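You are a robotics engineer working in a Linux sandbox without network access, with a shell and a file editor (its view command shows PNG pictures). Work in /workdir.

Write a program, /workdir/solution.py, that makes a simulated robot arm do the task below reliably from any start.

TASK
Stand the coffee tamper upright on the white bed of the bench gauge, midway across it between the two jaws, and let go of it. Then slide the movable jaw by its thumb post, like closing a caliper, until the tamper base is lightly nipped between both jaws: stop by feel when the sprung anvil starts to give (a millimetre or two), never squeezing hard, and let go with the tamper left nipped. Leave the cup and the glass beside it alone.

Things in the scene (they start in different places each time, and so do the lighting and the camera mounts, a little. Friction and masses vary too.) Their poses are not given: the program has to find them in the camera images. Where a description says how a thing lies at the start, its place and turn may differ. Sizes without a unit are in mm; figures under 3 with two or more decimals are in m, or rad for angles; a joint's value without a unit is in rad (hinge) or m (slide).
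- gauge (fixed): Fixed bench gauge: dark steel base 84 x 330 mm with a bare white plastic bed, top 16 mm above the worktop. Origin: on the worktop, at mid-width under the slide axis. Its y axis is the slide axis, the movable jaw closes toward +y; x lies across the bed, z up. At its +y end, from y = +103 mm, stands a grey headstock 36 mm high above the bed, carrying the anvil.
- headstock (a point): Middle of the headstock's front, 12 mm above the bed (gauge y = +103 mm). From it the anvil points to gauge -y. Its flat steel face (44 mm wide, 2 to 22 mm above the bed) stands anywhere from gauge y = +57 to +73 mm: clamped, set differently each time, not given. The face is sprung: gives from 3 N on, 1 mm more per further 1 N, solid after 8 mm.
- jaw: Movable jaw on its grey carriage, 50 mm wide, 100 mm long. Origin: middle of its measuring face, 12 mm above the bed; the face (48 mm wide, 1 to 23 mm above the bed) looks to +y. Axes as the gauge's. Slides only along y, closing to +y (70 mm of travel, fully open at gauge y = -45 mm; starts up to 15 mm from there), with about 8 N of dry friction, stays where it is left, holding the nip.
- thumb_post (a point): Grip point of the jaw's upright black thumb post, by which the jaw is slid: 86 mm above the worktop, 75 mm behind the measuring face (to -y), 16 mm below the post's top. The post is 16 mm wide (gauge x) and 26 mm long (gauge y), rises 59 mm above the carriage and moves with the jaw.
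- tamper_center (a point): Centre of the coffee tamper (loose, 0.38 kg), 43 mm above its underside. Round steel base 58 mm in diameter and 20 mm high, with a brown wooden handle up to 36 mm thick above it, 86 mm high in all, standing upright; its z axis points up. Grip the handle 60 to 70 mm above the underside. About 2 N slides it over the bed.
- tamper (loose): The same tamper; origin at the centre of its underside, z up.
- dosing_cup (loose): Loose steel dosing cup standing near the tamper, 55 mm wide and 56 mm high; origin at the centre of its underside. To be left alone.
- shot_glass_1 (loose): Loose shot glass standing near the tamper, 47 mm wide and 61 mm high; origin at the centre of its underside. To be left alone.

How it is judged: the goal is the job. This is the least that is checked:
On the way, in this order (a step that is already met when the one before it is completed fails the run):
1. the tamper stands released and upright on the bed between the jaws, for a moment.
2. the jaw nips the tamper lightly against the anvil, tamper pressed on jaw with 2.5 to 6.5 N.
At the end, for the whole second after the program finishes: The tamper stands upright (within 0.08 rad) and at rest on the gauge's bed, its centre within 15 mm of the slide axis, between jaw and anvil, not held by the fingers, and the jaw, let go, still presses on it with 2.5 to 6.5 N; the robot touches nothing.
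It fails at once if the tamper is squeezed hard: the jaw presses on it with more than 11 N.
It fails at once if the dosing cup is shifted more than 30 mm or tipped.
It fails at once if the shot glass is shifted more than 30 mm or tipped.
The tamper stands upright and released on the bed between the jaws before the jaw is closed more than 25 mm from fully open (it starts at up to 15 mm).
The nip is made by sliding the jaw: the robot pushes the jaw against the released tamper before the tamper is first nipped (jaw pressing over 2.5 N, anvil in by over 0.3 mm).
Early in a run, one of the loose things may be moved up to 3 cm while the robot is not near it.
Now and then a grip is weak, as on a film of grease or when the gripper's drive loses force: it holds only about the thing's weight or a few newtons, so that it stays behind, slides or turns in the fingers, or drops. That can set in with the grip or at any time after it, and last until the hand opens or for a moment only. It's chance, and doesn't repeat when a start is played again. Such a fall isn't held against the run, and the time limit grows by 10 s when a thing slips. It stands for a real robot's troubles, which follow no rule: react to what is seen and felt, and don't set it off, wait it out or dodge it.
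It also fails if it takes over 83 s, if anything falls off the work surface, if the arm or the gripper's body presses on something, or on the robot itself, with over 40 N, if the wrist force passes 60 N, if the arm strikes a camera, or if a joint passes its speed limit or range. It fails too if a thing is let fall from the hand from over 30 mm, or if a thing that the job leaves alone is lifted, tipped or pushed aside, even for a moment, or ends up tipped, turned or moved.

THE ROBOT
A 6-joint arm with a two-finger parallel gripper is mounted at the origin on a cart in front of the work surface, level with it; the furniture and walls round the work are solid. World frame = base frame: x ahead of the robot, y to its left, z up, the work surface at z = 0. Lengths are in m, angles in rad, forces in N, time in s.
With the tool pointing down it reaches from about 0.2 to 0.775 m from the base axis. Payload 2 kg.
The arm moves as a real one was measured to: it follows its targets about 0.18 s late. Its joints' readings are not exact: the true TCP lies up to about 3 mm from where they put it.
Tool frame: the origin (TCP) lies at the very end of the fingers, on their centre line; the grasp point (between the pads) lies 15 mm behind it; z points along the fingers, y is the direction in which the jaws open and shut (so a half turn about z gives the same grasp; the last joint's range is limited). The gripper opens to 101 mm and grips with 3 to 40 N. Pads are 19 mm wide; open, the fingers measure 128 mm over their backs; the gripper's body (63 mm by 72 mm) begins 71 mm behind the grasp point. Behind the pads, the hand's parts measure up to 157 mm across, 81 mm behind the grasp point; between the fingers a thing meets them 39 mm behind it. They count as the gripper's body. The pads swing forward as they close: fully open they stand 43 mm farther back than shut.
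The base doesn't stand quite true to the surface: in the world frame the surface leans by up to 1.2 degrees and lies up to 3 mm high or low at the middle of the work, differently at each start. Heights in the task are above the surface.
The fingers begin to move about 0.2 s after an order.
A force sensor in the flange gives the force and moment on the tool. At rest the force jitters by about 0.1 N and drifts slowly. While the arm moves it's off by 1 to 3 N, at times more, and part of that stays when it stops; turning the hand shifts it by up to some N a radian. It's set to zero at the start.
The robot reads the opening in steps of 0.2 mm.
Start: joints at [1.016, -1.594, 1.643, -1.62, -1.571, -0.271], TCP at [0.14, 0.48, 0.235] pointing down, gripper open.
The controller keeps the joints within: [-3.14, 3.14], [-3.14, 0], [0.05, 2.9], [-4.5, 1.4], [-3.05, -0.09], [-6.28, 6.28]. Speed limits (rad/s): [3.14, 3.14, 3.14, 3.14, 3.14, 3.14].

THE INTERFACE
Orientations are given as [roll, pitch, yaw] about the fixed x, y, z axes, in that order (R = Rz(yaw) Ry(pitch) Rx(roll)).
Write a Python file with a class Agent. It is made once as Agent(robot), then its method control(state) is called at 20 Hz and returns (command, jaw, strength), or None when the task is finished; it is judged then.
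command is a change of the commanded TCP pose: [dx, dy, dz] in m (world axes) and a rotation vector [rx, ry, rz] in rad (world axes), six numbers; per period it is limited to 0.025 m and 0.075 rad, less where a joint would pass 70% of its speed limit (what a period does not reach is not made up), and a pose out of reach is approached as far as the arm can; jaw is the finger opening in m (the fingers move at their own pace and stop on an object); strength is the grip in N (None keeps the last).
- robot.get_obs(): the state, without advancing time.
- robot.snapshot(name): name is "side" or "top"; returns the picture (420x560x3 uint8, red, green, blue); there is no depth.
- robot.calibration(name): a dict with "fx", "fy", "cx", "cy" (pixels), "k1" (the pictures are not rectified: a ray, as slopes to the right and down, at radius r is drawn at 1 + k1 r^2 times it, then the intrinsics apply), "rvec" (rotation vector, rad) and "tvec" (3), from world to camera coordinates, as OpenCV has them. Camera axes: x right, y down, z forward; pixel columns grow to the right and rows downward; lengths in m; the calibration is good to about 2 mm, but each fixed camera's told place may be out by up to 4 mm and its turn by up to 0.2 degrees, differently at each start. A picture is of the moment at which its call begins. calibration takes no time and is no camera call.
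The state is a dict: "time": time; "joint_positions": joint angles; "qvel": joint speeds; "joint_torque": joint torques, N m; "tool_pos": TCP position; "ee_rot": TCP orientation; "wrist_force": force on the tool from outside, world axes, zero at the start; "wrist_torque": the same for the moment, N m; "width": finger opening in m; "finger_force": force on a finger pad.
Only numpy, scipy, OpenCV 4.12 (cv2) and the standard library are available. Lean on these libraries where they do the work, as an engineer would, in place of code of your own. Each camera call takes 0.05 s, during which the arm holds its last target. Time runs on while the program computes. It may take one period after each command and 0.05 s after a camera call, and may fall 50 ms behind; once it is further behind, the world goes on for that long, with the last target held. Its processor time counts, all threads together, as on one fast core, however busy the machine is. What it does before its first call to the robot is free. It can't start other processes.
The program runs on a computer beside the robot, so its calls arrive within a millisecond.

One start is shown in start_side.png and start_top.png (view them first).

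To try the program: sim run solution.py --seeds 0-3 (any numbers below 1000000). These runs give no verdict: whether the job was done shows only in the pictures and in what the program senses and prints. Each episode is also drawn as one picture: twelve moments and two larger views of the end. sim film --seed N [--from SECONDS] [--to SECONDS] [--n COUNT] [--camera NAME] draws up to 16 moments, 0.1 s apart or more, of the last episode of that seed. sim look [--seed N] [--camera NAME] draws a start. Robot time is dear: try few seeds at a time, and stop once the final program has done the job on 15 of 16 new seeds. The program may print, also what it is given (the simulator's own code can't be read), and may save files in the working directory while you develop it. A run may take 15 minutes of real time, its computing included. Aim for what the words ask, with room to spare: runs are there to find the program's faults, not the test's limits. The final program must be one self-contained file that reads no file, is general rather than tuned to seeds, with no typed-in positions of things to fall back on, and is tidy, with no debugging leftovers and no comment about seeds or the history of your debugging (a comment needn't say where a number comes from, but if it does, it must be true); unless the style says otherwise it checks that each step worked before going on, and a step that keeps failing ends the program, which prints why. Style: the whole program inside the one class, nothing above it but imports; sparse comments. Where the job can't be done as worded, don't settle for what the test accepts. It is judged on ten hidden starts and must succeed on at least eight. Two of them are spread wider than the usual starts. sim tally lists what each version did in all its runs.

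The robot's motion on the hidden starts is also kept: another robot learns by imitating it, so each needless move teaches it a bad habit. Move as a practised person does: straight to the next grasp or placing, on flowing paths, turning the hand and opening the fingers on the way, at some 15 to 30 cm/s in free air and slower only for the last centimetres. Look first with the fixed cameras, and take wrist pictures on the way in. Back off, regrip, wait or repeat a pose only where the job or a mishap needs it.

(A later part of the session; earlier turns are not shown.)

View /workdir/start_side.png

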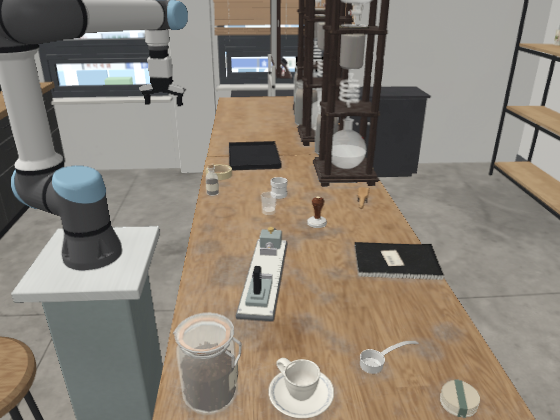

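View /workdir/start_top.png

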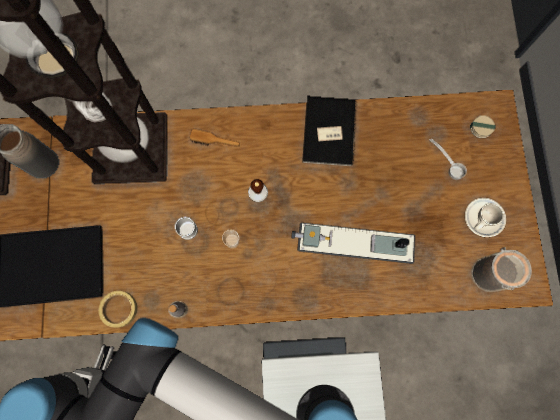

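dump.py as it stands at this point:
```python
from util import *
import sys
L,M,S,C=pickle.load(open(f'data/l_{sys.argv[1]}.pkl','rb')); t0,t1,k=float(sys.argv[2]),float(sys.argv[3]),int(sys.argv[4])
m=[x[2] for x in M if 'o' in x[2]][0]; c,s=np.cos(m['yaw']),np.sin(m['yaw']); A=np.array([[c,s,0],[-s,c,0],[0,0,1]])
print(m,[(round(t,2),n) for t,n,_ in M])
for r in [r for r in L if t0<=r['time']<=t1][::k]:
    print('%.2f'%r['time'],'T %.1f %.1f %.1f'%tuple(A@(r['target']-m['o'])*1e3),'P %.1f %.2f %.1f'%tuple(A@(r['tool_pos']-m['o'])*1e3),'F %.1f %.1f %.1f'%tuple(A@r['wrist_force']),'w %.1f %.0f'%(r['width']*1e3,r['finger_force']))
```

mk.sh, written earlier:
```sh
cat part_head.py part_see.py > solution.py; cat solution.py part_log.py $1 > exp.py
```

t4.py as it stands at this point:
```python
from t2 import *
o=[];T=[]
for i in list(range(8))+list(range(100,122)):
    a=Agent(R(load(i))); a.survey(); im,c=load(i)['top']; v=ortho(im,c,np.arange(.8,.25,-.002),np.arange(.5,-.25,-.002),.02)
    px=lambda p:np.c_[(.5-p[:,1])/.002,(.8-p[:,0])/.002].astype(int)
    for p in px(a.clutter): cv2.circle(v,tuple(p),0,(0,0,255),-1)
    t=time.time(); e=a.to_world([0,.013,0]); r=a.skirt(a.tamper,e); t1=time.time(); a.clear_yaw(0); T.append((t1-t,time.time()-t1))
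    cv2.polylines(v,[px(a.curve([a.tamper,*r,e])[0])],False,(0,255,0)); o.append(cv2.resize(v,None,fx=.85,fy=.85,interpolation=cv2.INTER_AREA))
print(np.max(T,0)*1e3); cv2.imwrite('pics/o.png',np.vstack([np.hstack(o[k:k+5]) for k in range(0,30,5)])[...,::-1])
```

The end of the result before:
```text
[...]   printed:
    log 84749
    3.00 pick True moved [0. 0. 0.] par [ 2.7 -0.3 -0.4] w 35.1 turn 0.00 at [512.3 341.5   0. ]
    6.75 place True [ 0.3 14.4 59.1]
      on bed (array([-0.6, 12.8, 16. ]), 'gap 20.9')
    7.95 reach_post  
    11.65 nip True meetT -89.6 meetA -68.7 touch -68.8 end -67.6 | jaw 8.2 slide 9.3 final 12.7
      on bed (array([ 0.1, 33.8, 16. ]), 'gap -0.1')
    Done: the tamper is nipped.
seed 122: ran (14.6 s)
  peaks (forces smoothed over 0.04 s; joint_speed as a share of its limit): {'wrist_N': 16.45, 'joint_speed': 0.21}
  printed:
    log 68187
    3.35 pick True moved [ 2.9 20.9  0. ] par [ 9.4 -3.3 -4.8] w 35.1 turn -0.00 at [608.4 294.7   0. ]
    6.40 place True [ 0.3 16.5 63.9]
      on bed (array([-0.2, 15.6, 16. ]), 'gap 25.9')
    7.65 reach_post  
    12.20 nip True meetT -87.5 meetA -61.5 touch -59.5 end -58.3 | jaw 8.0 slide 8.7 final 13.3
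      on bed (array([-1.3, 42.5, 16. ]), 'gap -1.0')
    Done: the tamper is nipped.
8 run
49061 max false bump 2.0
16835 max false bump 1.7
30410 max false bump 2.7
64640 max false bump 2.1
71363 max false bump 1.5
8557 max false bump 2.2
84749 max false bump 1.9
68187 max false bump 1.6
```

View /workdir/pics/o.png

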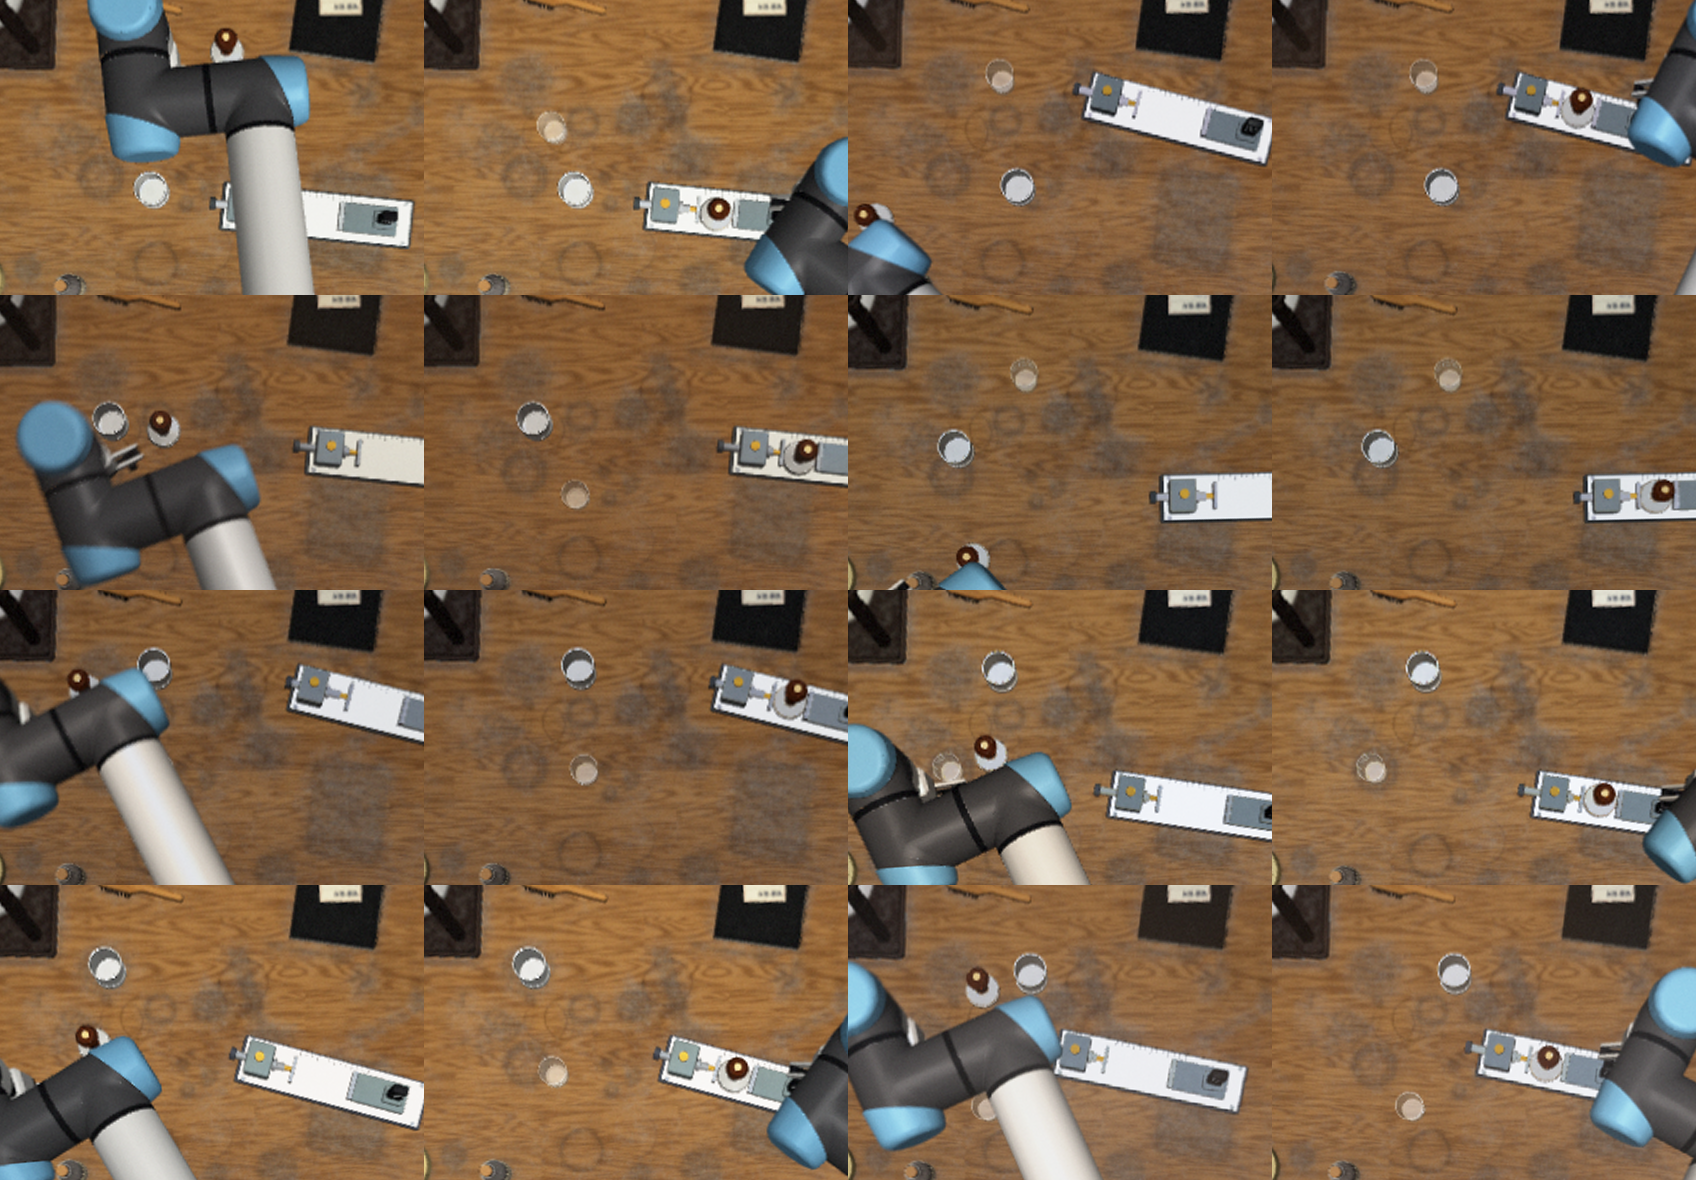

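```bash
cd /workdir; sim run solution.py --seeds 2000-2007 > f.txt; sim run solution.py --seeds 2008-2015 >> f.txt; grep -v -e drawn -e printed f.txt | sed 's/peaks (.*)://' | paste - - - | cut -c1-170
for s in $(seq 2000 2015); do mv $(sim look --seed $s --camera top | awk '{print $2}') looks/top_$s.png; done
python3 - <<'E'
import cv2,re,numpy as np
o=[]
for s,p in re.findall(r'seed (\d+) drawn, picture: (\S+)',open('f.txt').read()):
    e=cv2.resize(cv2.imread(p)[675:,:600],(560,420),interpolation=cv2.INTER_AREA); b=cv2.imread(f'looks/top_{s}.png')
    o.append(cv2.resize(np.hstack([b[140:290,130:380],e[140:290,130:380]]),None,fx=1.5,fy=1.5,interpolation=cv2.INTER_CUBIC))
cv2.imwrite('pics/o.png',np.vstack([np.hstack(o[k:k+2]) for k in range(0,16,2)]))
E
sim tally | tail -8; awk 'length>120' solution.py; sed -n '335,$p' solution.py
```

View /workdir/pics/o.png

```text
seed 2000: ran (14.35 s)	   {'wrist_N': 40.28, 'joint_speed': 0.22}	    Done: the tamper is nipped.
seed 2001: ran (14.0 s)	   {'wrist_N': 21.17, 'joint_speed': 0.21}	    Done: the tamper is nipped.
seed 2002: ran (14.1 s)	   {'wrist_N': 13.5, 'joint_speed': 0.19}	    Done: the tamper is nipped.
seed 2003: ran (14.3 s)	   {'wrist_N': 20.68, 'joint_speed': 0.2}	    Done: the tamper is nipped.
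seed 2004: ran (14.75 s)	   {'wrist_N': 13.59, 'joint_speed': 0.17}	    Done: the tamper is nipped.
seed 2005: ran (13.75 s)	   {'wrist_N': 13.04, 'joint_speed': 0.18}	    Done: the tamper is nipped.
seed 2006: ran (14.4 s)	   {'wrist_N': 14.13, 'joint_speed': 0.22}	    Done: the tamper is nipped.
seed 2007: ran (15.4 s)	   {'wrist_N': 13.24, 'joint_speed': 0.18}	    Done: the tamper is nipped.
8 run	seed 2008: ran (14.15 s)	   {'wrist_N': 18.73, 'joint_speed': 0.2}
    Done: the tamper is nipped.	seed 2009: ran (15.05 s)	   {'wrist_N': 13.07, 'joint_speed': 0.22}
    Done: the tamper is nipped.	seed 2010: ran (14.65 s)	   {'wrist_N': 13.01, 'joint_speed': 0.21}
    Done: the tamper is nipped.	seed 2011: ran (14.3 s)	   {'wrist_N': 13.11, 'joint_speed': 0.23}
    Done: the tamper is nipped.	seed 2012: ran (14.85 s)	   {'wrist_N': 15.47, 'joint_speed': 0.18}
    Done: the tamper is nipped.	seed 2013: ran (13.55 s)	   {'wrist_N': 13.44, 'joint_speed': 0.23}
    Done: the tamper is nipped.	seed 2014: ran (13.95 s)	   {'wrist_N': 14.91, 'joint_speed': 0.2}
    Done: the tamper is nipped.	seed 2015: ran (14.25 s)	   {'wrist_N': 17.72, 'joint_speed': 0.19}
    Done: the tamper is nipped.	8 run	
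version 4, exp.py: 8 runs, on seeds 4-11; peak wrist force 17 N, highest fall 0 mm, largest shift of a thing to be left alone 0 mm
version 5, exp.py: 6 runs, on seeds 0-5; peak wrist force 20 N, highest fall 0 mm, largest shift of a thing to be left alone 0 mm
version 6, exp.py: 8 runs, on seeds 0-7; peak wrist force 38 N, highest fall 722 mm, largest shift of a thing to be left alone 0 mm
version 7, exp.py: 5 runs, on seeds 1,3-4,6-7; peak wrist force 24 N, highest fall 53 mm, largest shift of a thing to be left alone 0 mm
version 8, exp.py: 5 runs, on seeds 0-1,4-5,7; peak wrist force 24 N, highest fall 59 mm, largest shift of a thing to be left alone 157 mm
version 9, exp.py: 1 runs, on seeds 12; peak wrist force 15 N, highest fall 0 mm, largest shift of a thing to be left alone 0 mm
version 10, exp.py: 8 runs, on seeds 104,117,119,122,131,146,152,159; peak wrist force 20 N, highest fall 0 mm, largest shift of a thing to be left alone 0 mm
version 11, solution.py as it stands: 16 runs, on seeds 2000-2015; peak wrist force 40 N, highest fall 0 mm, largest shift of a thing to be left alone 0 mm
        while len(widths) < 8 or (self.state["finger_force"] < 0.6 * self.strength and widths[-4] - widths[-1] > 0.0003):
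        browns = self.brown(np.array([self.rectify(side, p + self.parallax, right, down, ticks, ticks) for p in points]))

    def grip(self):
        self.opening, widths = 0.0, []
        while len(widths) < 8 or (self.state["finger_force"] < 0.6 * self.strength and widths[-4] - widths[-1] > 0.0003):
            yield self.step()
            widths.append(self.state["width"])
        return widths[-1]

    def release(self, opening):
        self.opening, free = opening, min(self.state["width"] + 0.008, opening - 0.002)
        for _ in range(30):
            if self.state["width"] > free:
                return
            yield self.step()
        raise RuntimeError("the fingers do not open")

    def nearest_yaw(self, yaw, place):
        """yaw, give or take half turns, that needs the least wrist turn on the way to place."""
        swing = np.arctan2(place[1], place[0]) - np.arctan2(self.target[1], self.target[0])
        return yaw + np.pi * np.round((self.yaw + swing - yaw) / np.pi)

    def under_fingers(self, place, yaw, reach):
        x, y = abs(self.axes(yaw)[:2, :2] @ (self.clutter - place[:2]).T)
        return np.sum((x < 0.018) & (y < reach))

    def clear_yaw(self, wanted):
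        """The hand yaw nearest to wanted that keeps the fingers away from the tamper's neighbours."""
        return min(wanted + np.linspace(-0.9, 0.9, 19),
                   key=lambda yaw: self.under_fingers(self.tamper, yaw, 0.07) + 15 * abs(yaw - wanted))

    def to_world(self, point):
        return self.origin + self.shift + np.array(point) @ self.frame

    def to_gauge(self, point):
        return self.frame @ (point - self.origin - self.shift)

    # ---- seeing ----

    def look(self, name):
        return self.robot.snapshot(name).astype(np.float32), self.cameras[name]

    @staticmethod
    def camera(calibration):
        cam = dict(calibration, R=Rotation.from_rotvec(np.array(calibration["rvec"])).as_matrix())
        cam["eye"] = -cam["R"].T @ cam["tvec"]
        return cam

    @staticmethod
    def axes(yaw):
        return Rotation.from_euler("z", yaw).as_matrix().T

    @staticmethod
    def rectify(view, origin, u, v, us, vs):
        """The picture resampled on the world points origin + us[i] * u + vs[j] * v."""
        image, cam = view
        o, u, v = cam["R"] @ origin + cam["tvec"], cam["R"] @ u, cam["R"] @ v
        x, y, z = (np.add.outer(o[k] + u[k] * us, v[k] * vs).astype(np.float32) for k in range(3))
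        x, y = x / z, y / z
        bend = 1 + float(cam["k1"]) * (x * x + y * y)
        cols, rows = x * bend * cam["fx"] + cam["cx"], y * bend * cam["fy"] + cam["cy"]
        return cv2.remap(image, cols.astype(np.float32), rows.astype(np.float32), cv2.INTER_LINEAR)

    @staticmethod
    def peak(ticks, profile):
        """Centre of the highest hump of a profile."""
        weight = np.clip(profile - 0.5 * profile.max(), 0, None)
        labels = ndimage.label(weight > 0)[0]
        return np.average(ticks, weights=weight * (labels == labels[profile.argmax()]) + 1e-12)

    def edge(self, view, origin, u, v, us, vs, sign):
        """Where along v the mean brightness over us rises (sign 1) or falls (sign -1)."""
        profile = self.rectify(view, origin, u, v, us, vs).min(2).mean(0)
        return self.peak(vs, sign * ndimage.gaussian_filter1d(profile, 2, order=1))

    def bed_middle(self, view, origin, yaw, y0, y1):
        ex, ey, ez = self.axes(yaw)
        ys, xs = np.arange(y0, y1, 0.002), np.arange(-0.012, 0.012, 0.0005)
        return np.mean([self.edge(view, origin + self.BED * ez, ey, ex, ys, xs + s * 0.039, -s)
                        for s in (-1, 1)])

    def find_gauge(self, top):
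        """Origin and yaw of the gauge, from the outline of its white bed."""
        step = 0.003
        xs, ys = np.arange(0.2, 0.9, step), np.arange(-0.65, 0.65, step)
        white = self.rectify(top, self.BED * self.UP, *self.axes(0)[:2], xs, ys).min(2)
        fits = []
        for level in np.percentile(white, 99.5) * np.array([0.65, 0.75, 0.85]):
            mask = (white > level).astype(np.uint8)
            for outline in cv2.findContours(mask, cv2.RETR_EXTERNAL, cv2.CHAIN_APPROX_SIMPLE)[0]:
                box = cv2.minAreaRect(outline)
                short, long = np.sort(box[1]) * step
                fits.append((2 * abs(short - 0.076) + abs(long - 0.317), box))
        misfit, box = min(fits, key=lambda fit: fit[0], default=(1, None))
        if misfit > 0.03:
            return None
        corners = cv2.boxPoints(box)[:, ::-1] * step + [xs[0], ys[0]]
        side = max(corners[1] - corners[0], corners[2] - corners[1], key=np.linalg.norm)
        yaw, centre = np.arctan2(-side[0], side[1]), np.append(corners.mean(0), 0)

        # The brass fittings mark the headstock's end.
        ys = np.arange(-0.15, 0.151, step)
        bed = self.rectify(top, centre + 0.04 * self.UP, *self.axes(yaw)[:2],
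                           np.arange(-0.018, 0.019, step), ys)
        if ys[(bed[..., 0] - bed[..., 2]).max(0).argmax()] < 0:
            yaw += np.pi
        ex, ey, ez = self.axes(yaw)
        rear = self.bed_middle(top, centre, yaw, -0.145, -0.035)
        front = self.bed_middle(top, centre, yaw, 0.02, 0.1)
        end = self.edge(top, centre + self.BED * ez, ex, ey, np.arange(-0.025, 0.026, 0.002),
                        np.arange(-0.175, -0.145, 0.0005), 1)
        origin = centre + (0.4 * rear + 0.6 * front) * ex + (end + 0.165) * ey
        return origin, yaw - np.arctan2(front - rear, 0.15)

    def find_anvil(self, top):
        """Gauge y of the anvil's face, which stands 11 mm before the middle of its brass sleeve."""
        ex, ey, ez = self.frame
        xs, ys = np.arange(-0.006, 0.0061, 0.001), np.arange(0.05, 0.1, 0.0005)
        colour = self.rectify(top, self.origin + 0.03 * ez, ex, ey, xs, ys).mean(0)
        brass = colour[:, 0] - colour[:, 2]
        return self.peak(ys, brass - brass.min()) - 0.011

    def find_jaw(self, top):
        """Gauge y of the jaw's face, from the rear edge of its carriage."""
        ex, ey, ez = self.frame
        xs = np.arange(0.01, 0.022, 0.001) * np.copysign(1, (top[1]["eye"] - self.origin) @ ex)
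        return 0.1 + self.edge(top, self.origin + 0.028 * ez, ex, ey, xs, np.arange(-0.155, -0.122, 0.0005), -1)

    def find_tamper(self, top, near, reach):
        """Foot of the standing tamper: a brass dot in a dark brown knob, over a bright base."""
        step, (ex, ey, ez) = 0.002, self.axes(0)
        ticks = np.arange(-reach, reach, step)
        plan = self.rectify(top, near + 0.086 * ez, ex, ey, ticks, ticks)
        green = cv2.GaussianBlur(plan[..., 1], (0, 0), 0.8)
        radius = np.hypot(*np.mgrid[-8:9, -8:9]) * step
        ring = (radius > 0.0105) & (radius < 0.0145)
        contrast = green / (cv2.dilate(green, ring.astype(np.uint8)) + 15)
        spots = np.argwhere((contrast > 1.4) & (contrast == cv2.dilate(contrast, np.ones((9, 9)))))
        for i, j in sorted(spots, key=lambda spot: -contrast[tuple(spot)]):
            foot, fine = near + [ticks[i], ticks[j], 0], np.arange(-0.026, 0.0261, 0.001)
            radius = np.hypot.outer(fine, fine)
            knob = self.rectify(top, foot + 0.086 * ez, ex, ey, fine, fine)
            base = self.rectify(top, foot + 0.012 * ez, ex, ey, fine, fine)[abs(radius - 0.022) < 0.003]
            wood = knob[abs(radius - 0.012) < 0.002].mean(0)
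            steel = (base.min(1) > 0.65 * base.max(1)) & (base[:, 1] > 2 * wood[1])
            if wood[0] > 1.2 * wood[1] and steel.mean() > 0.3:
                dot = knob[..., 1] * (radius < 0.009)
                dot = np.clip(dot - (dot.max() + wood[1]) / 2, 0, None)
                return foot + np.append(fine[0] + 0.001 * np.array(ndimage.center_of_mass(dot)), 0)
        return None

    @staticmethod
    def brown(patch):
        """How much each pixel looks like the handle: reddish, and darker than the worktop."""
        red, green = patch[..., 0], patch[..., 1]
        dark = np.clip(2.5 - 3 * green / np.percentile(green, 70), 0, 1)
        return (dark * np.clip((red - green - 7) / 10, 0, 1)).astype(np.float32)

    def find_fallen(self, top):
        """Knob of the tamper lying on its side, and the direction from it to the base."""
        step, (ex, ey, ez) = 0.002, self.axes(0)
        ticks, level = np.arange(-0.55, 0.55, step), self.origin + 0.018 * ez
        plan = self.rectify(top, level, ex, ey, ticks, ticks)
        labels = ndimage.label(cv2.morphologyEx(self.brown(plan), cv2.MORPH_OPEN, np.ones((3, 3))) > 0.5)[0]
        areas = np.bincount(labels.ravel()) * step ** 2
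        for label in np.flatnonzero((areas > 0.001) & (areas < 0.0026)):
            blob = ndimage.binary_fill_holes(labels == label)
            depth = cv2.distanceTransform(blob.astype(np.uint8), cv2.DIST_L2, 5) * step
            centre = ticks[np.argwhere(depth > depth.max() - step)].mean(0)
            points = ticks[np.argwhere(blob)] - centre
            axis = np.linalg.eigh(np.cov(points.T))[1][:, 1]
            axis *= np.sign(points.mean(0) @ axis)
            knob, toward = level + np.append(centre, 0), np.append(axis, 0)
            base = self.rectify(top, knob + 0.015 * ez, toward, np.cross(ez, toward),
                                np.arange(0.055, 0.07, step), np.arange(-0.02, 0.02, step))
            steel = (base.min(2) > 0.65 * base.max(2)) & (base[..., 1] > 2 * plan[blob][:, 1].mean())
            if 0.013 < depth.max() < 0.023 and 0.035 < (points @ axis).max() < 0.075 and steel.mean() > 0.35:
                return knob, toward
        return None

    def raise_knob(self, side, knob):
        """Moves a knob up the top camera's ray if the side camera shows it resting on something."""
        rises, ticks = np.arange(-0.006, 0.062, 0.002), np.arange(-0.06, 0.061, 0.002)
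        points = [self.along_ray("top", knob, knob[2] + rise) for rise in rises]
        radius, (right, down, _) = np.hypot.outer(ticks, ticks), side[1]["R"]
        browns = self.brown(np.array([self.rectify(side, p + self.parallax, right, down, ticks, ticks) for p in points]))
        cover = browns[:, radius < 0.018].mean(1)
        best = cover.argmax()
        return points[best] if cover[best] > 0.3 and rises[best] > 0.007 else knob

    def sight_knob(self, side, foot):
        """A point on the side camera's ray through the knob of a tamper standing near foot."""
        step, knob = 0.001, foot + self.KNOB * self.UP
        ray = knob - side[1]["eye"]
        across = np.cross(ray, self.UP)
        up = np.cross(across, ray)
        across, up = across / np.linalg.norm(across), up / np.linalg.norm(up)
        patch = self.rectify(side, knob, up, across, np.arange(-55, 51) * step, np.arange(-70, 71) * step)
        half = np.interp(np.arange(-30, 26), [-30, -18, -6, 0, 6, 12, 15, 16], [10, 12, 17, 18, 17, 12, 6, -1])
        shape = np.clip(half[:, None] - abs(np.arange(-25, 26)) + 0.5, 0, 1).astype(np.float32)
        match = cv2.matchTemplate(self.brown(patch), shape, cv2.TM_CCOEFF_NORMED)
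        if match.max() < 0.68:
            return None
        i, j = ndimage.center_of_mass(np.clip(match - match.max() + 0.05, 0, None))
        return knob + step * ((i - 25) * up + (j - 45) * across)

    def along_ray(self, name, point, height):
        eye = self.cameras[name]["eye"]
        return point + (point - eye) * (height - point[2]) / (point[2] - eye[2])

    def track(self, name):
        """The tamper's foot, looked for near where it was last seen."""
        view = self.look(name)
        if name == "top":
            return self.find_tamper(view, self.tamper, 0.07)
        knob = self.sight_knob(view, self.tamper + self.parallax)
        if knob is None:
            return None
        offset = self.parallax + self.KNOB * self.UP
        return self.along_ray(name, knob, self.tamper[2] + offset[2]) - offset

    def tamper_on_bed(self):
        foot = self.find_tamper(self.look("top"), self.origin + self.BED * self.UP, 0.09)
        return None if foot is None else self.frame @ (foot - self.origin)

    def find_clutter(self, top, foot):
        """Points paler than the wood, so steel or glass, other than the tamper and the gauge."""
        ticks = np.arange(-0.45, 0.45, 0.003)
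        plan = self.rectify(top, np.append(foot[:2], 0.02), *self.axes(0)[:2], ticks, ticks)
        wood = np.median(plan[np.ix_(abs(ticks) < 0.15, abs(ticks) < 0.15)], axis=(0, 1))
        pale = ticks[np.argwhere(plan[..., 2] > wood[2] + 0.35 * wood[0])] + foot[:2]
        on_gauge = np.all(abs((pale - self.origin[:2]) @ self.frame[:2, :2].T) < [0.05, 0.19], axis=1)
        return pale[~on_gauge & (np.linalg.norm(pale - foot[:2], axis=1) > 0.04)]
```

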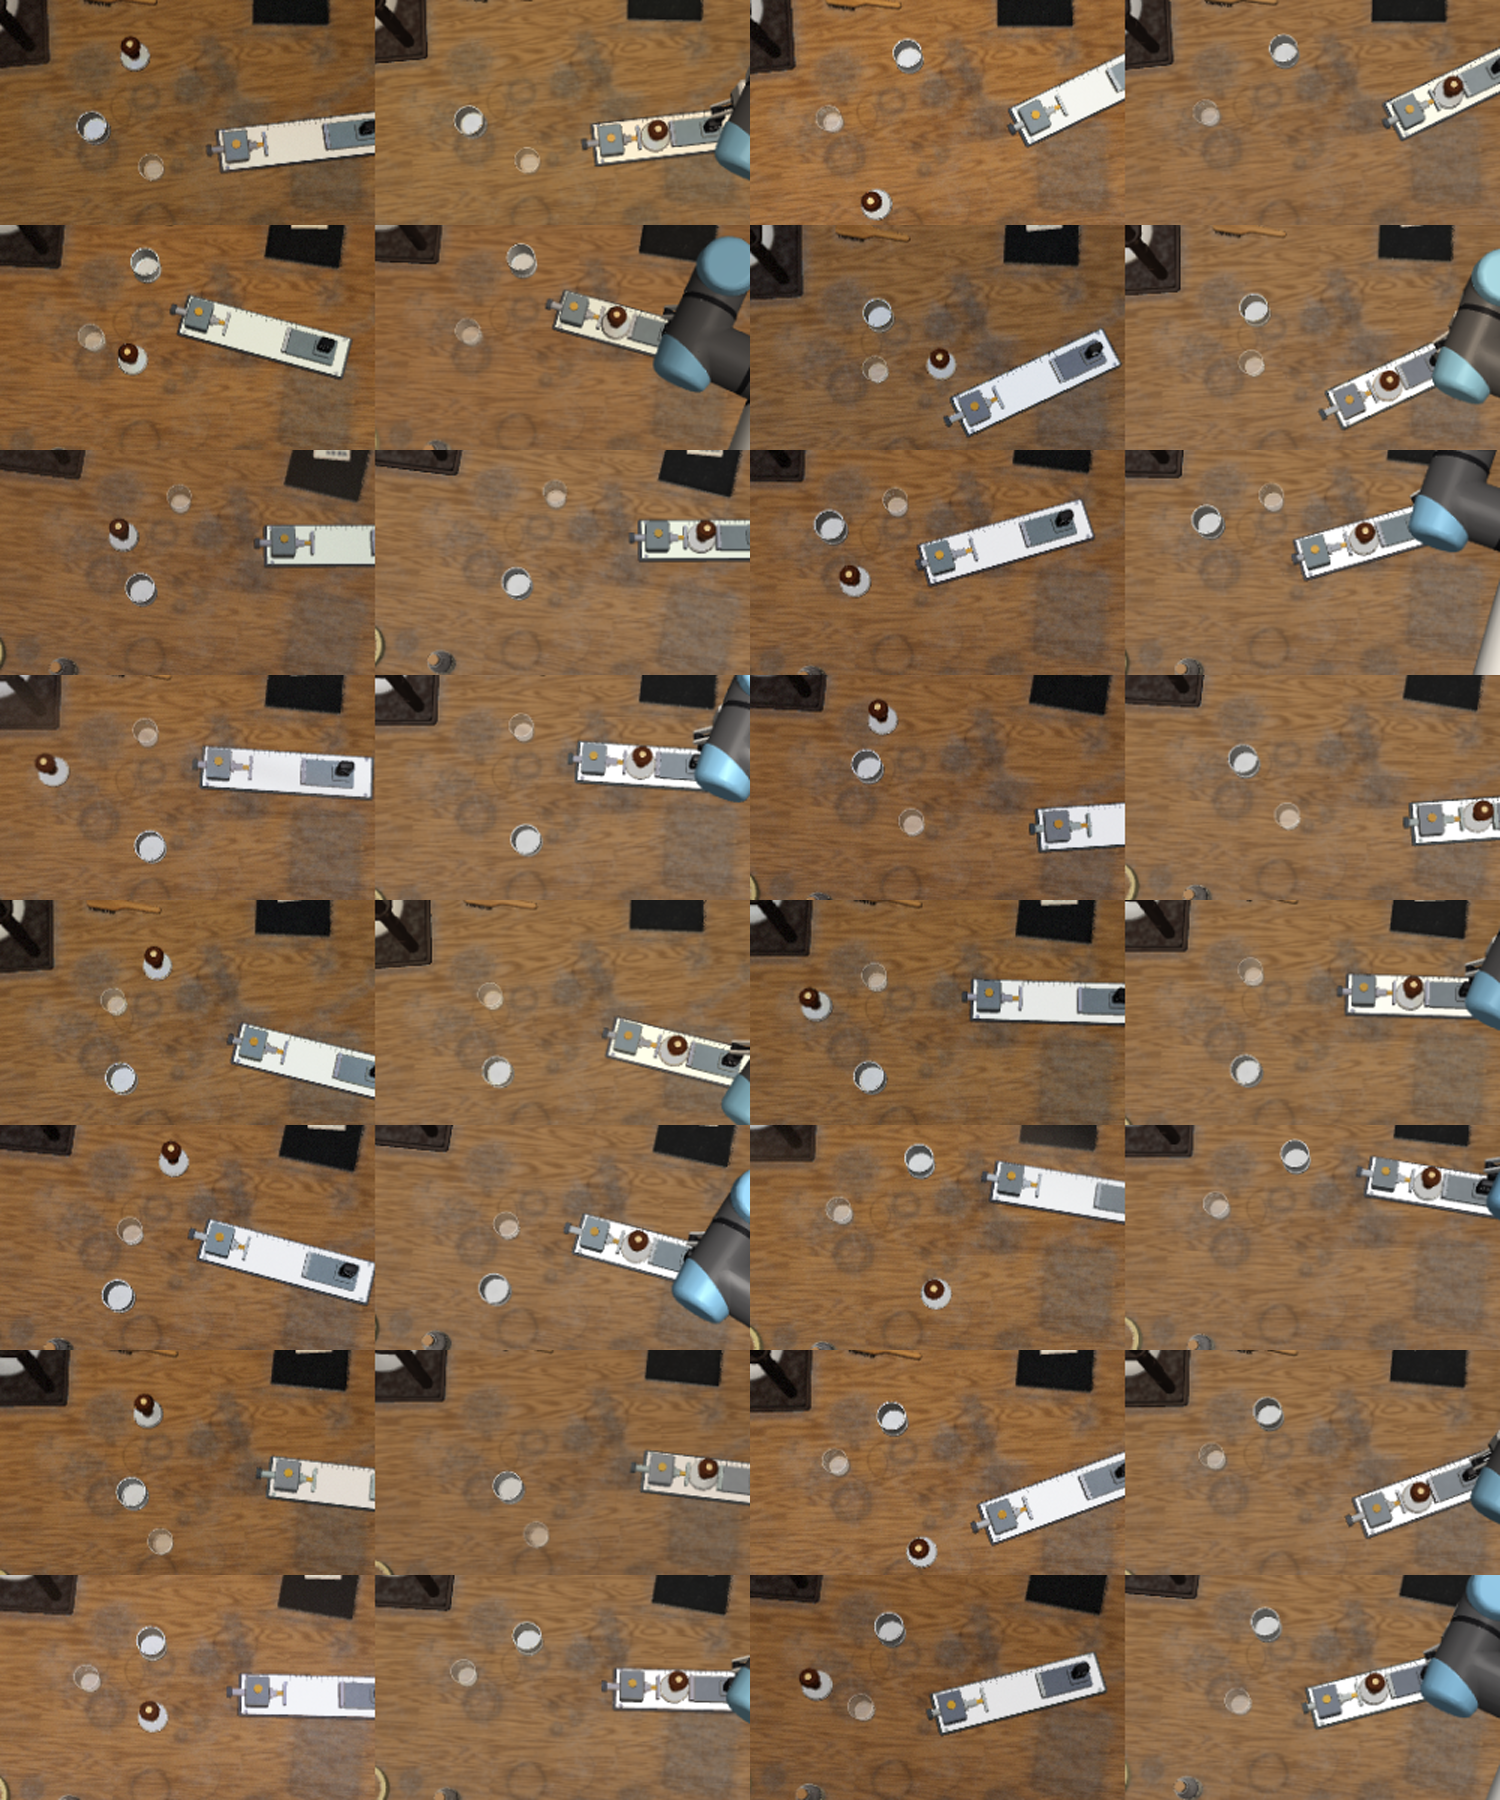

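```bash
cd /workdir; sh mk.sh "part_fault.py plan.py"; sim run exp.py --seeds 2000,1 | grep -v drawn | tee r2.txt; id=$(grep -m1 -oP 'log \K\d+' r2.txt); python3 dump.py $id 2.9 4.0 1;  python3 dump.py $id 5 9 1 | tail -n +2
```

```text
seed 2000: ran (14.5 s)
  peaks (forces smoothed over 0.04 s; joint_speed as a share of its limit): {'wrist_N': 14.3, 'joint_speed': 0.22}
  printed:
    log 94352
    3.55 pick True moved [12.5 -9.4  0. ] par [-4.  -1.2 -4. ] w 35.1 turn 0.00 at [676.6 237.9   0. ]
    6.40 place True [ 0.  14.  67.9]
      on bed (array([-0.4, 14.9, 16. ]), 'gap 25.7')
    7.65 reach_post  
    12.10 nip True meetT -90.0 meetA -64.3 touch -63.1 end -61.9 | jaw 8.5 slide 9.5 final 13.6
      on bed (array([ 0.6, 42.2, 16. ]), 'gap -1.6')
    Done: the tamper is nipped.
seed 1: ran (27.7 s)
  peaks (forces smoothed over 0.04 s; joint_speed as a share of its limit): {'wrist_N': 13.11, 'joint_speed': 0.26}
  printed:
    log 66682
    3.60 pick True moved [ 23. -11.   0.] par [ 6.4 -4.1 -6.4] w 35.3 turn 0.00 at [655.4 169.1   0. ]
    FAULT at 4.5
    5.00 place False 
    7.75 find_again  [396.2 -25.1  18. ]
    11.05 pick_fallen True 0.03382
    14.60 place True [ 0.5 10.6 79.1]
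      on bed (array([-12.1,   8.4,  16. ]), 'gap 24.0')
    15.95 reach_post  
    17.70 pick True moved [0. 0. 0.] par [ 6.4 -4.1 -6.4] w 35.3 turn 0.00 at [513.3  43.3  16. ]
    19.75 place True [ 0.4 10.7 63.2]
      on bed (array([ 0.4, 14.3, 16. ]), 'gap 18.0')
    20.95 reach_post  
    25.30 nip True meetT -93.3 meetA -75.3 touch -74.3 end -73.1 | jaw 7.9 slide 8.5 final 12.5
      on bed (array([-1.9, 33.3, 16. ]), 'gap -0.9')
    Done: the tamper is nipped.
2 run
{'o': array([ 0.45860977, -0.05399164, -0.00181726]), 'yaw': np.float64(0.006787558698611884)} [(0.0, 'pick'), (3.55, 'place'), (6.4, 'reach_post'), (7.65, 'nip')]
2.90 T 218.0 290.4 47.0 P 217.8 290.44 60.8 F 0.5 0.8 0.3 w 90.1 0
2.95 T 218.0 290.4 47.0 P 217.8 290.41 55.8 F 0.9 -0.1 -0.0 w 90.1 0
3.00 T 218.0 290.4 47.0 P 217.8 290.39 52.3 F 0.9 0.2 0.4 w 90.1 0
3.05 T 218.0 290.4 47.0 P 217.9 290.39 50.1 F 0.6 -0.2 -0.1 w 90.1 0
3.10 T 218.0 290.4 47.0 P 217.9 290.38 48.8 F 0.9 -0.3 0.7 w 90.1 0
3.15 T 218.0 290.4 47.0 P 217.9 290.38 48.0 F 1.1 -0.4 0.6 w 85.3 0
3.20 T 218.0 290.4 47.0 P 217.9 290.40 47.6 F 1.1 0.2 0.4 w 79.2 0
3.25 T 218.0 290.4 47.0 P 217.9 290.40 47.3 F 1.0 -0.1 0.5 w 72.6 0
3.30 T 218.0 290.4 47.0 P 217.9 290.39 47.2 F 0.7 -0.3 0.3 w 65.9 0
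3.35 T 218.0 290.4 47.0 P 217.9 290.40 47.1 F 0.7 -0.3 0.2 w 59.7 0
3.40 T 218.0 290.4 47.0 P 217.9 290.39 47.1 F 0.7 -0.2 0.3 w 53.2 0
3.45 T 218.0 290.4 47.0 P 217.9 290.41 47.0 F 0.4 -0.2 1.2 w 46.9 0
3.50 T 218.0 290.4 47.0 P 218.1 290.18 47.1 F 1.4 -0.5 1.1 w 40.7 0
3.55 T 218.0 290.4 49.0 P 218.1 290.27 47.2 F 0.6 -1.7 8.4 w 35.1 16
3.60 T 218.0 290.4 53.0 P 218.1 290.34 47.4 F 0.0 -1.0 3.9 w 35.1 16
3.65 T 218.0 290.4 59.0 P 218.0 290.33 47.5 F 1.4 -0.1 -0.6 w 35.1 17
3.70 T 218.0 290.4 67.0 P 217.7 290.33 48.0 F 0.8 0.1 -4.2 w 35.1 17
3.75 T 218.0 290.4 77.0 P 217.5 290.29 49.9 F 0.6 -0.6 -5.1 w 35.1 17
3.80 T 218.0 290.4 89.0 P 217.4 290.30 53.5 F 0.6 -0.4 -4.5 w 35.1 17
3.85 T 218.0 290.4 103.0 P 217.4 290.30 59.0 F 0.3 -0.3 -4.6 w 35.1 17
3.90 T 218.0 290.4 117.0 P 217.5 290.31 66.3 F 2.3 -0.3 -6.3 w 35.1 17
3.95 T 212.7 283.7 126.3 P 217.6 290.32 75.5 F 0.6 0.0 -6.2 w 35.1 17
4.00 T 204.3 273.1 129.7 P 217.8 290.34 86.5 F 1.4 -0.1 -4.4 w 35.1 17
5.00 T 31.1 53.5 133.7 P 69.8 101.33 136.4 F 0.4 0.4 -4.2 w 35.1 17
5.05 T 22.5 42.6 132.5 P 61.1 90.33 136.0 F -0.3 1.0 -4.9 w 35.1 17
5.10 T 14.2 32.1 130.9 P 52.5 79.34 135.4 F 1.0 -0.5 -3.7 w 35.1 17
5.15 T 6.7 22.6 128.5 P 43.8 68.36 134.8 F 1.0 1.0 -3.6 w 35.1 17
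5.20 T 0.4 14.6 123.8 P 35.2 57.45 133.8 F -0.2 1.0 -3.8 w 35.1 17
5.25 T 0.0 14.1 113.6 P 26.8 46.80 132.5 F 0.1 0.5 -3.3 w 35.1 17
5.30 T 0.0 14.1 104.4 P 18.9 36.75 130.6 F -0.3 -0.8 -3.2 w 35.1 17
5.35 T 0.0 14.1 96.2 P 12.3 28.33 127.1 F -0.1 -2.0 -1.7 w 35.1 17
5.40 T 0.0 14.1 89.1 P 7.7 22.58 121.5 F 0.0 -1.4 -3.1 w 35.1 17
5.45 T 0.0 14.1 83.0 P 4.6 19.03 114.5 F 1.2 -1.1 -2.5 w 35.1 17
5.50 T 0.0 14.1 78.1 P 2.7 16.92 107.0 F 0.8 -0.9 -2.5 w 35.1 17
5.55 T 0.0 14.1 74.3 P 1.6 15.71 99.6 F 0.9 -0.2 -3.6 w 35.1 17
5.60 T 0.0 14.1 71.6 P 0.8 15.03 92.8 F 1.7 0.6 -4.7 w 35.1 17
5.65 T 0.0 14.1 71.0 P 0.4 14.67 86.7 F 1.1 -0.5 -2.8 w 35.1 17
5.70 T 0.0 14.1 70.4 P 0.1 14.45 81.6 F 0.5 0.0 -4.6 w 35.1 17
5.75 T 0.0 14.1 69.8 P -0.1 14.36 77.6 F 1.0 -0.4 -4.1 w 35.1 17
5.80 T 0.0 14.1 69.2 P -0.2 14.29 74.8 F 1.3 0.1 -3.4 w 35.1 17
5.85 T 0.0 14.1 68.6 P -0.3 14.25 72.9 F 1.2 -0.2 -3.3 w 35.1 17
5.90 T 0.0 14.1 68.0 P -0.3 14.20 71.5 F 1.2 -0.2 -2.9 w 35.1 17
5.95 T 0.0 14.1 67.4 P -0.3 14.21 70.4 F 1.1 -0.2 -2.7 w 35.1 17
6.00 T 0.0 14.1 66.8 P -0.3 14.19 69.5 F 1.3 -0.0 -3.1 w 35.1 17
6.05 T 0.0 14.1 66.2 P -0.3 14.19 68.8 F 1.2 0.0 -3.3 w 35.1 17
6.10 T 0.0 14.1 68.2 P -0.3 14.16 68.1 F -1.0 -0.2 2.6 w 35.1 18
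6.15 T 0.0 14.1 68.2 P 0.0 14.01 67.9 F -3.4 1.8 14.1 w 35.1 18
6.20 T 0.0 14.1 68.2 P 0.2 13.98 67.9 F -1.9 1.0 9.5 w 35.1 18
6.25 T 0.0 14.1 68.2 P 0.2 13.98 68.0 F -0.9 0.6 5.5 w 35.1 18
6.30 T 0.0 14.1 68.2 P 0.1 14.02 68.0 F 0.3 0.7 2.3 w 35.1 18
6.35 T 0.0 14.1 68.2 P -0.0 14.07 68.0 F 1.3 0.2 0.6 w 40.1 0
6.40 T 0.0 14.1 70.2 P 0.0 14.06 68.1 F 1.1 0.3 0.8 w 46.4 0
6.45 T 0.0 14.1 74.2 P 0.0 14.07 68.1 F 1.1 0.6 0.7 w 52.8 0
6.50 T 0.0 14.1 80.2 P -0.1 14.09 68.4 F 1.0 0.5 0.3 w 59.1 0
6.55 T 0.0 14.1 88.2 P -0.1 14.10 69.4 F 0.8 0.4 0.3 w 61.9 0
6.60 T -0.0 14.1 98.2 P -0.2 14.12 71.6 F 1.4 0.2 -0.5 w 61.9 0
6.65 T 0.0 14.1 110.2 P -0.2 14.13 75.4 F 1.0 0.5 -0.6 w 61.9 0
6.70 T -0.0 10.2 122.4 P -0.1 14.11 80.8 F 0.5 -0.0 -1.4 w 61.9 0
6.75 T 0.0 -3.4 125.7 P -0.1 14.06 88.2 F 1.1 -0.3 -1.6 w 61.9 0
6.80 T 0.0 -17.3 127.1 P 0.1 13.48 97.1 F -0.0 0.8 0.6 w 61.9 0
6.85 T -0.0 -31.3 127.7 P 0.5 10.67 106.4 F 1.0 2.4 0.8 w 61.9 0
6.90 T -0.0 -45.3 128.0 P 0.7 4.47 114.0 F -0.0 1.5 2.0 w 61.9 0
6.95 T -0.0 -59.3 127.9 P 0.8 -4.54 119.3 F 1.4 1.3 0.9 w 61.9 0
7.00 T 0.0 -73.3 127.5 P 0.9 -15.47 122.8 F 1.1 0.1 0.3 w 61.9 0
7.05 T 0.0 -86.6 126.6 P 0.9 -27.64 124.9 F 1.2 1.6 0.8 w 61.9 0
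7.10 T -0.0 -98.7 125.0 P 0.9 -40.56 126.2 F 1.8 1.0 0.0 w 61.9 0
7.15 T 0.0 -109.5 121.9 P 0.9 -53.84 126.7 F 1.5 1.5 0.9 w 61.9 0
7.20 T -0.0 -115.5 114.6 P 0.9 -67.07 126.6 F 1.0 0.6 0.1 w 61.9 0
7.25 T -0.0 -115.5 105.5 P 0.9 -79.82 125.8 F 2.7 0.7 0.9 w 61.9 0
7.30 T -0.0 -116.4 89.4 P 0.9 -91.41 123.8 F 1.2 -0.5 0.6 w 61.9 0
7.40 T -0.0 -116.4 83.7 P 0.4 -106.48 114.8 F 0.2 -0.9 1.2 w 61.9 0
7.45 T -0.0 -116.4 79.0 P 0.5 -110.51 109.3 F 1.1 -0.7 2.6 w 61.9 0
7.50 T -0.0 -116.4 75.6 P 0.4 -113.02 102.0 F 2.0 -0.7 0.9 w 61.9 0
7.55 T -0.0 -116.4 73.3 P 0.2 -114.43 94.8 F 1.2 -0.1 0.5 w 61.9 0
7.60 T -0.0 -116.4 73.0 P 0.1 -115.27 88.4 F 1.1 0.4 -0.8 w 61.9 0
7.65 T -0.0 -116.4 73.0 P 0.0 -115.74 83.3 F 1.2 0.2 0.2 w 61.9 0
7.70 T -0.0 -116.4 73.0 P -0.0 -115.98 79.4 F -0.0 0.7 0.1 w 61.9 0
7.75 T -0.0 -116.4 73.0 P -0.1 -116.15 76.8 F 0.2 -0.5 -0.8 w 61.9 0
7.80 T -0.0 -116.4 73.0 P -0.0 -116.28 75.3 F 0.2 0.0 0.4 w 61.9 0
7.85 T -0.0 -116.4 73.0 P -0.1 -116.32 74.3 F 0.2 0.5 0.2 w 61.9 0
7.90 T -0.0 -116.4 73.0 P -0.0 -116.35 73.7 F 0.1 0.3 0.1 w 57.0 0
7.95 T -0.0 -116.4 73.0 P -0.0 -116.38 73.4 F -0.1 0.1 -0.2 w 50.7 0
8.00 T -0.0 -116.4 73.0 P -0.0 -116.40 73.2 F 0.2 -0.2 0.4 w 44.3 0
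8.05 T -0.0 -116.4 73.0 P -0.0 -116.42 73.1 F 0.0 -0.0 0.6 w 38.0 0
8.10 T -0.0 -116.4 73.0 P -0.0 -116.42 73.1 F 0.0 -0.0 0.8 w 31.5 0
8.15 T -0.0 -116.4 73.0 P 0.1 -115.92 73.1 F -3.3 6.6 16.8 w 25.7 15
8.20 T -0.0 -113.9 73.1 P 0.1 -116.03 73.3 F -2.5 6.5 7.8 w 25.5 27
8.25 T -0.1 -111.4 73.2 P 0.1 -116.00 73.3 F -2.5 6.4 8.0 w 25.5 27
8.30 T -0.1 -108.9 73.2 P 0.1 -115.82 73.3 F -1.7 2.2 5.4 w 25.5 26
8.35 T -0.1 -106.4 73.2 P 0.1 -115.55 73.4 F 1.6 -8.1 -1.6 w 25.5 27
8.40 T -0.0 -103.9 73.2 P 0.1 -114.53 73.4 F 2.3 -8.4 -3.0 w 25.5 27
8.45 T -0.0 -101.4 73.1 P 0.1 -112.67 73.3 F 3.6 -7.9 -3.6 w 25.5 27
8.50 T 0.0 -98.9 73.1 P 0.1 -110.52 73.3 F 4.0 -8.3 -4.8 w 25.5 27
8.55 T 0.1 -96.4 73.0 P 0.1 -108.19 73.3 F 3.9 -9.2 -4.7 w 25.5 27
8.60 T 0.1 -93.9 73.0 P 0.1 -105.80 73.2 F 3.5 -8.8 -4.5 w 25.5 27
8.65 T 0.1 -91.4 72.9 P 0.1 -103.35 73.2 F 3.1 -8.7 -5.0 w 25.5 27
8.70 T 0.2 -88.9 72.9 P 0.1 -100.89 73.1 F 3.4 -9.3 -4.7 w 25.5 27
8.75 T 0.2 -86.4 72.8 P 0.1 -98.41 73.1 F 2.3 -8.6 -5.0 w 25.5 27
8.80 T 0.2 -83.9 72.8 P 0.1 -95.93 73.1 F 2.2 -8.3 -4.2 w 25.5 27
8.85 T 0.2 -81.4 72.8 P 0.1 -93.44 73.0 F 2.3 -8.1 -3.9 w 25.5 27
8.90 T 0.2 -79.2 72.7 P 0.1 -90.95 73.0 F 1.6 -8.3 -4.1 w 25.5 27
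8.95 T 0.2 -77.4 72.7 P 0.1 -88.51 72.9 F 1.4 -11.1 -4.7 w 25.5 27
9.00 T 0.2 -75.8 72.6 P 0.1 -86.12 72.9 F 1.8 -10.4 -4.2 w 25.5 27
```

```bash
cd /workdir; sim tally | tail -2; grep -n -i -E "seed|pickle|open\(|debug" solution.py; grep -n -E "^[a-zA-Z]" solution.py
```

```text
version 11, solution.py as it stands: 16 runs, on seeds 2000-2015; peak wrist force 40 N, highest fall 0 mm, largest shift of a thing to be left alone 0 mm
version 12, exp.py: 2 runs, on seeds 1,2000; peak wrist force 14 N, highest fall 53 mm, largest shift of a thing to be left alone 0 mm
1:import cv2
2:import numpy as np
3:from scipy import ndimage
4:from scipy.interpolate import BSpline
5:from scipy.spatial import KDTree
6:from scipy.spatial.transform import Rotation
9:class Agent:
```

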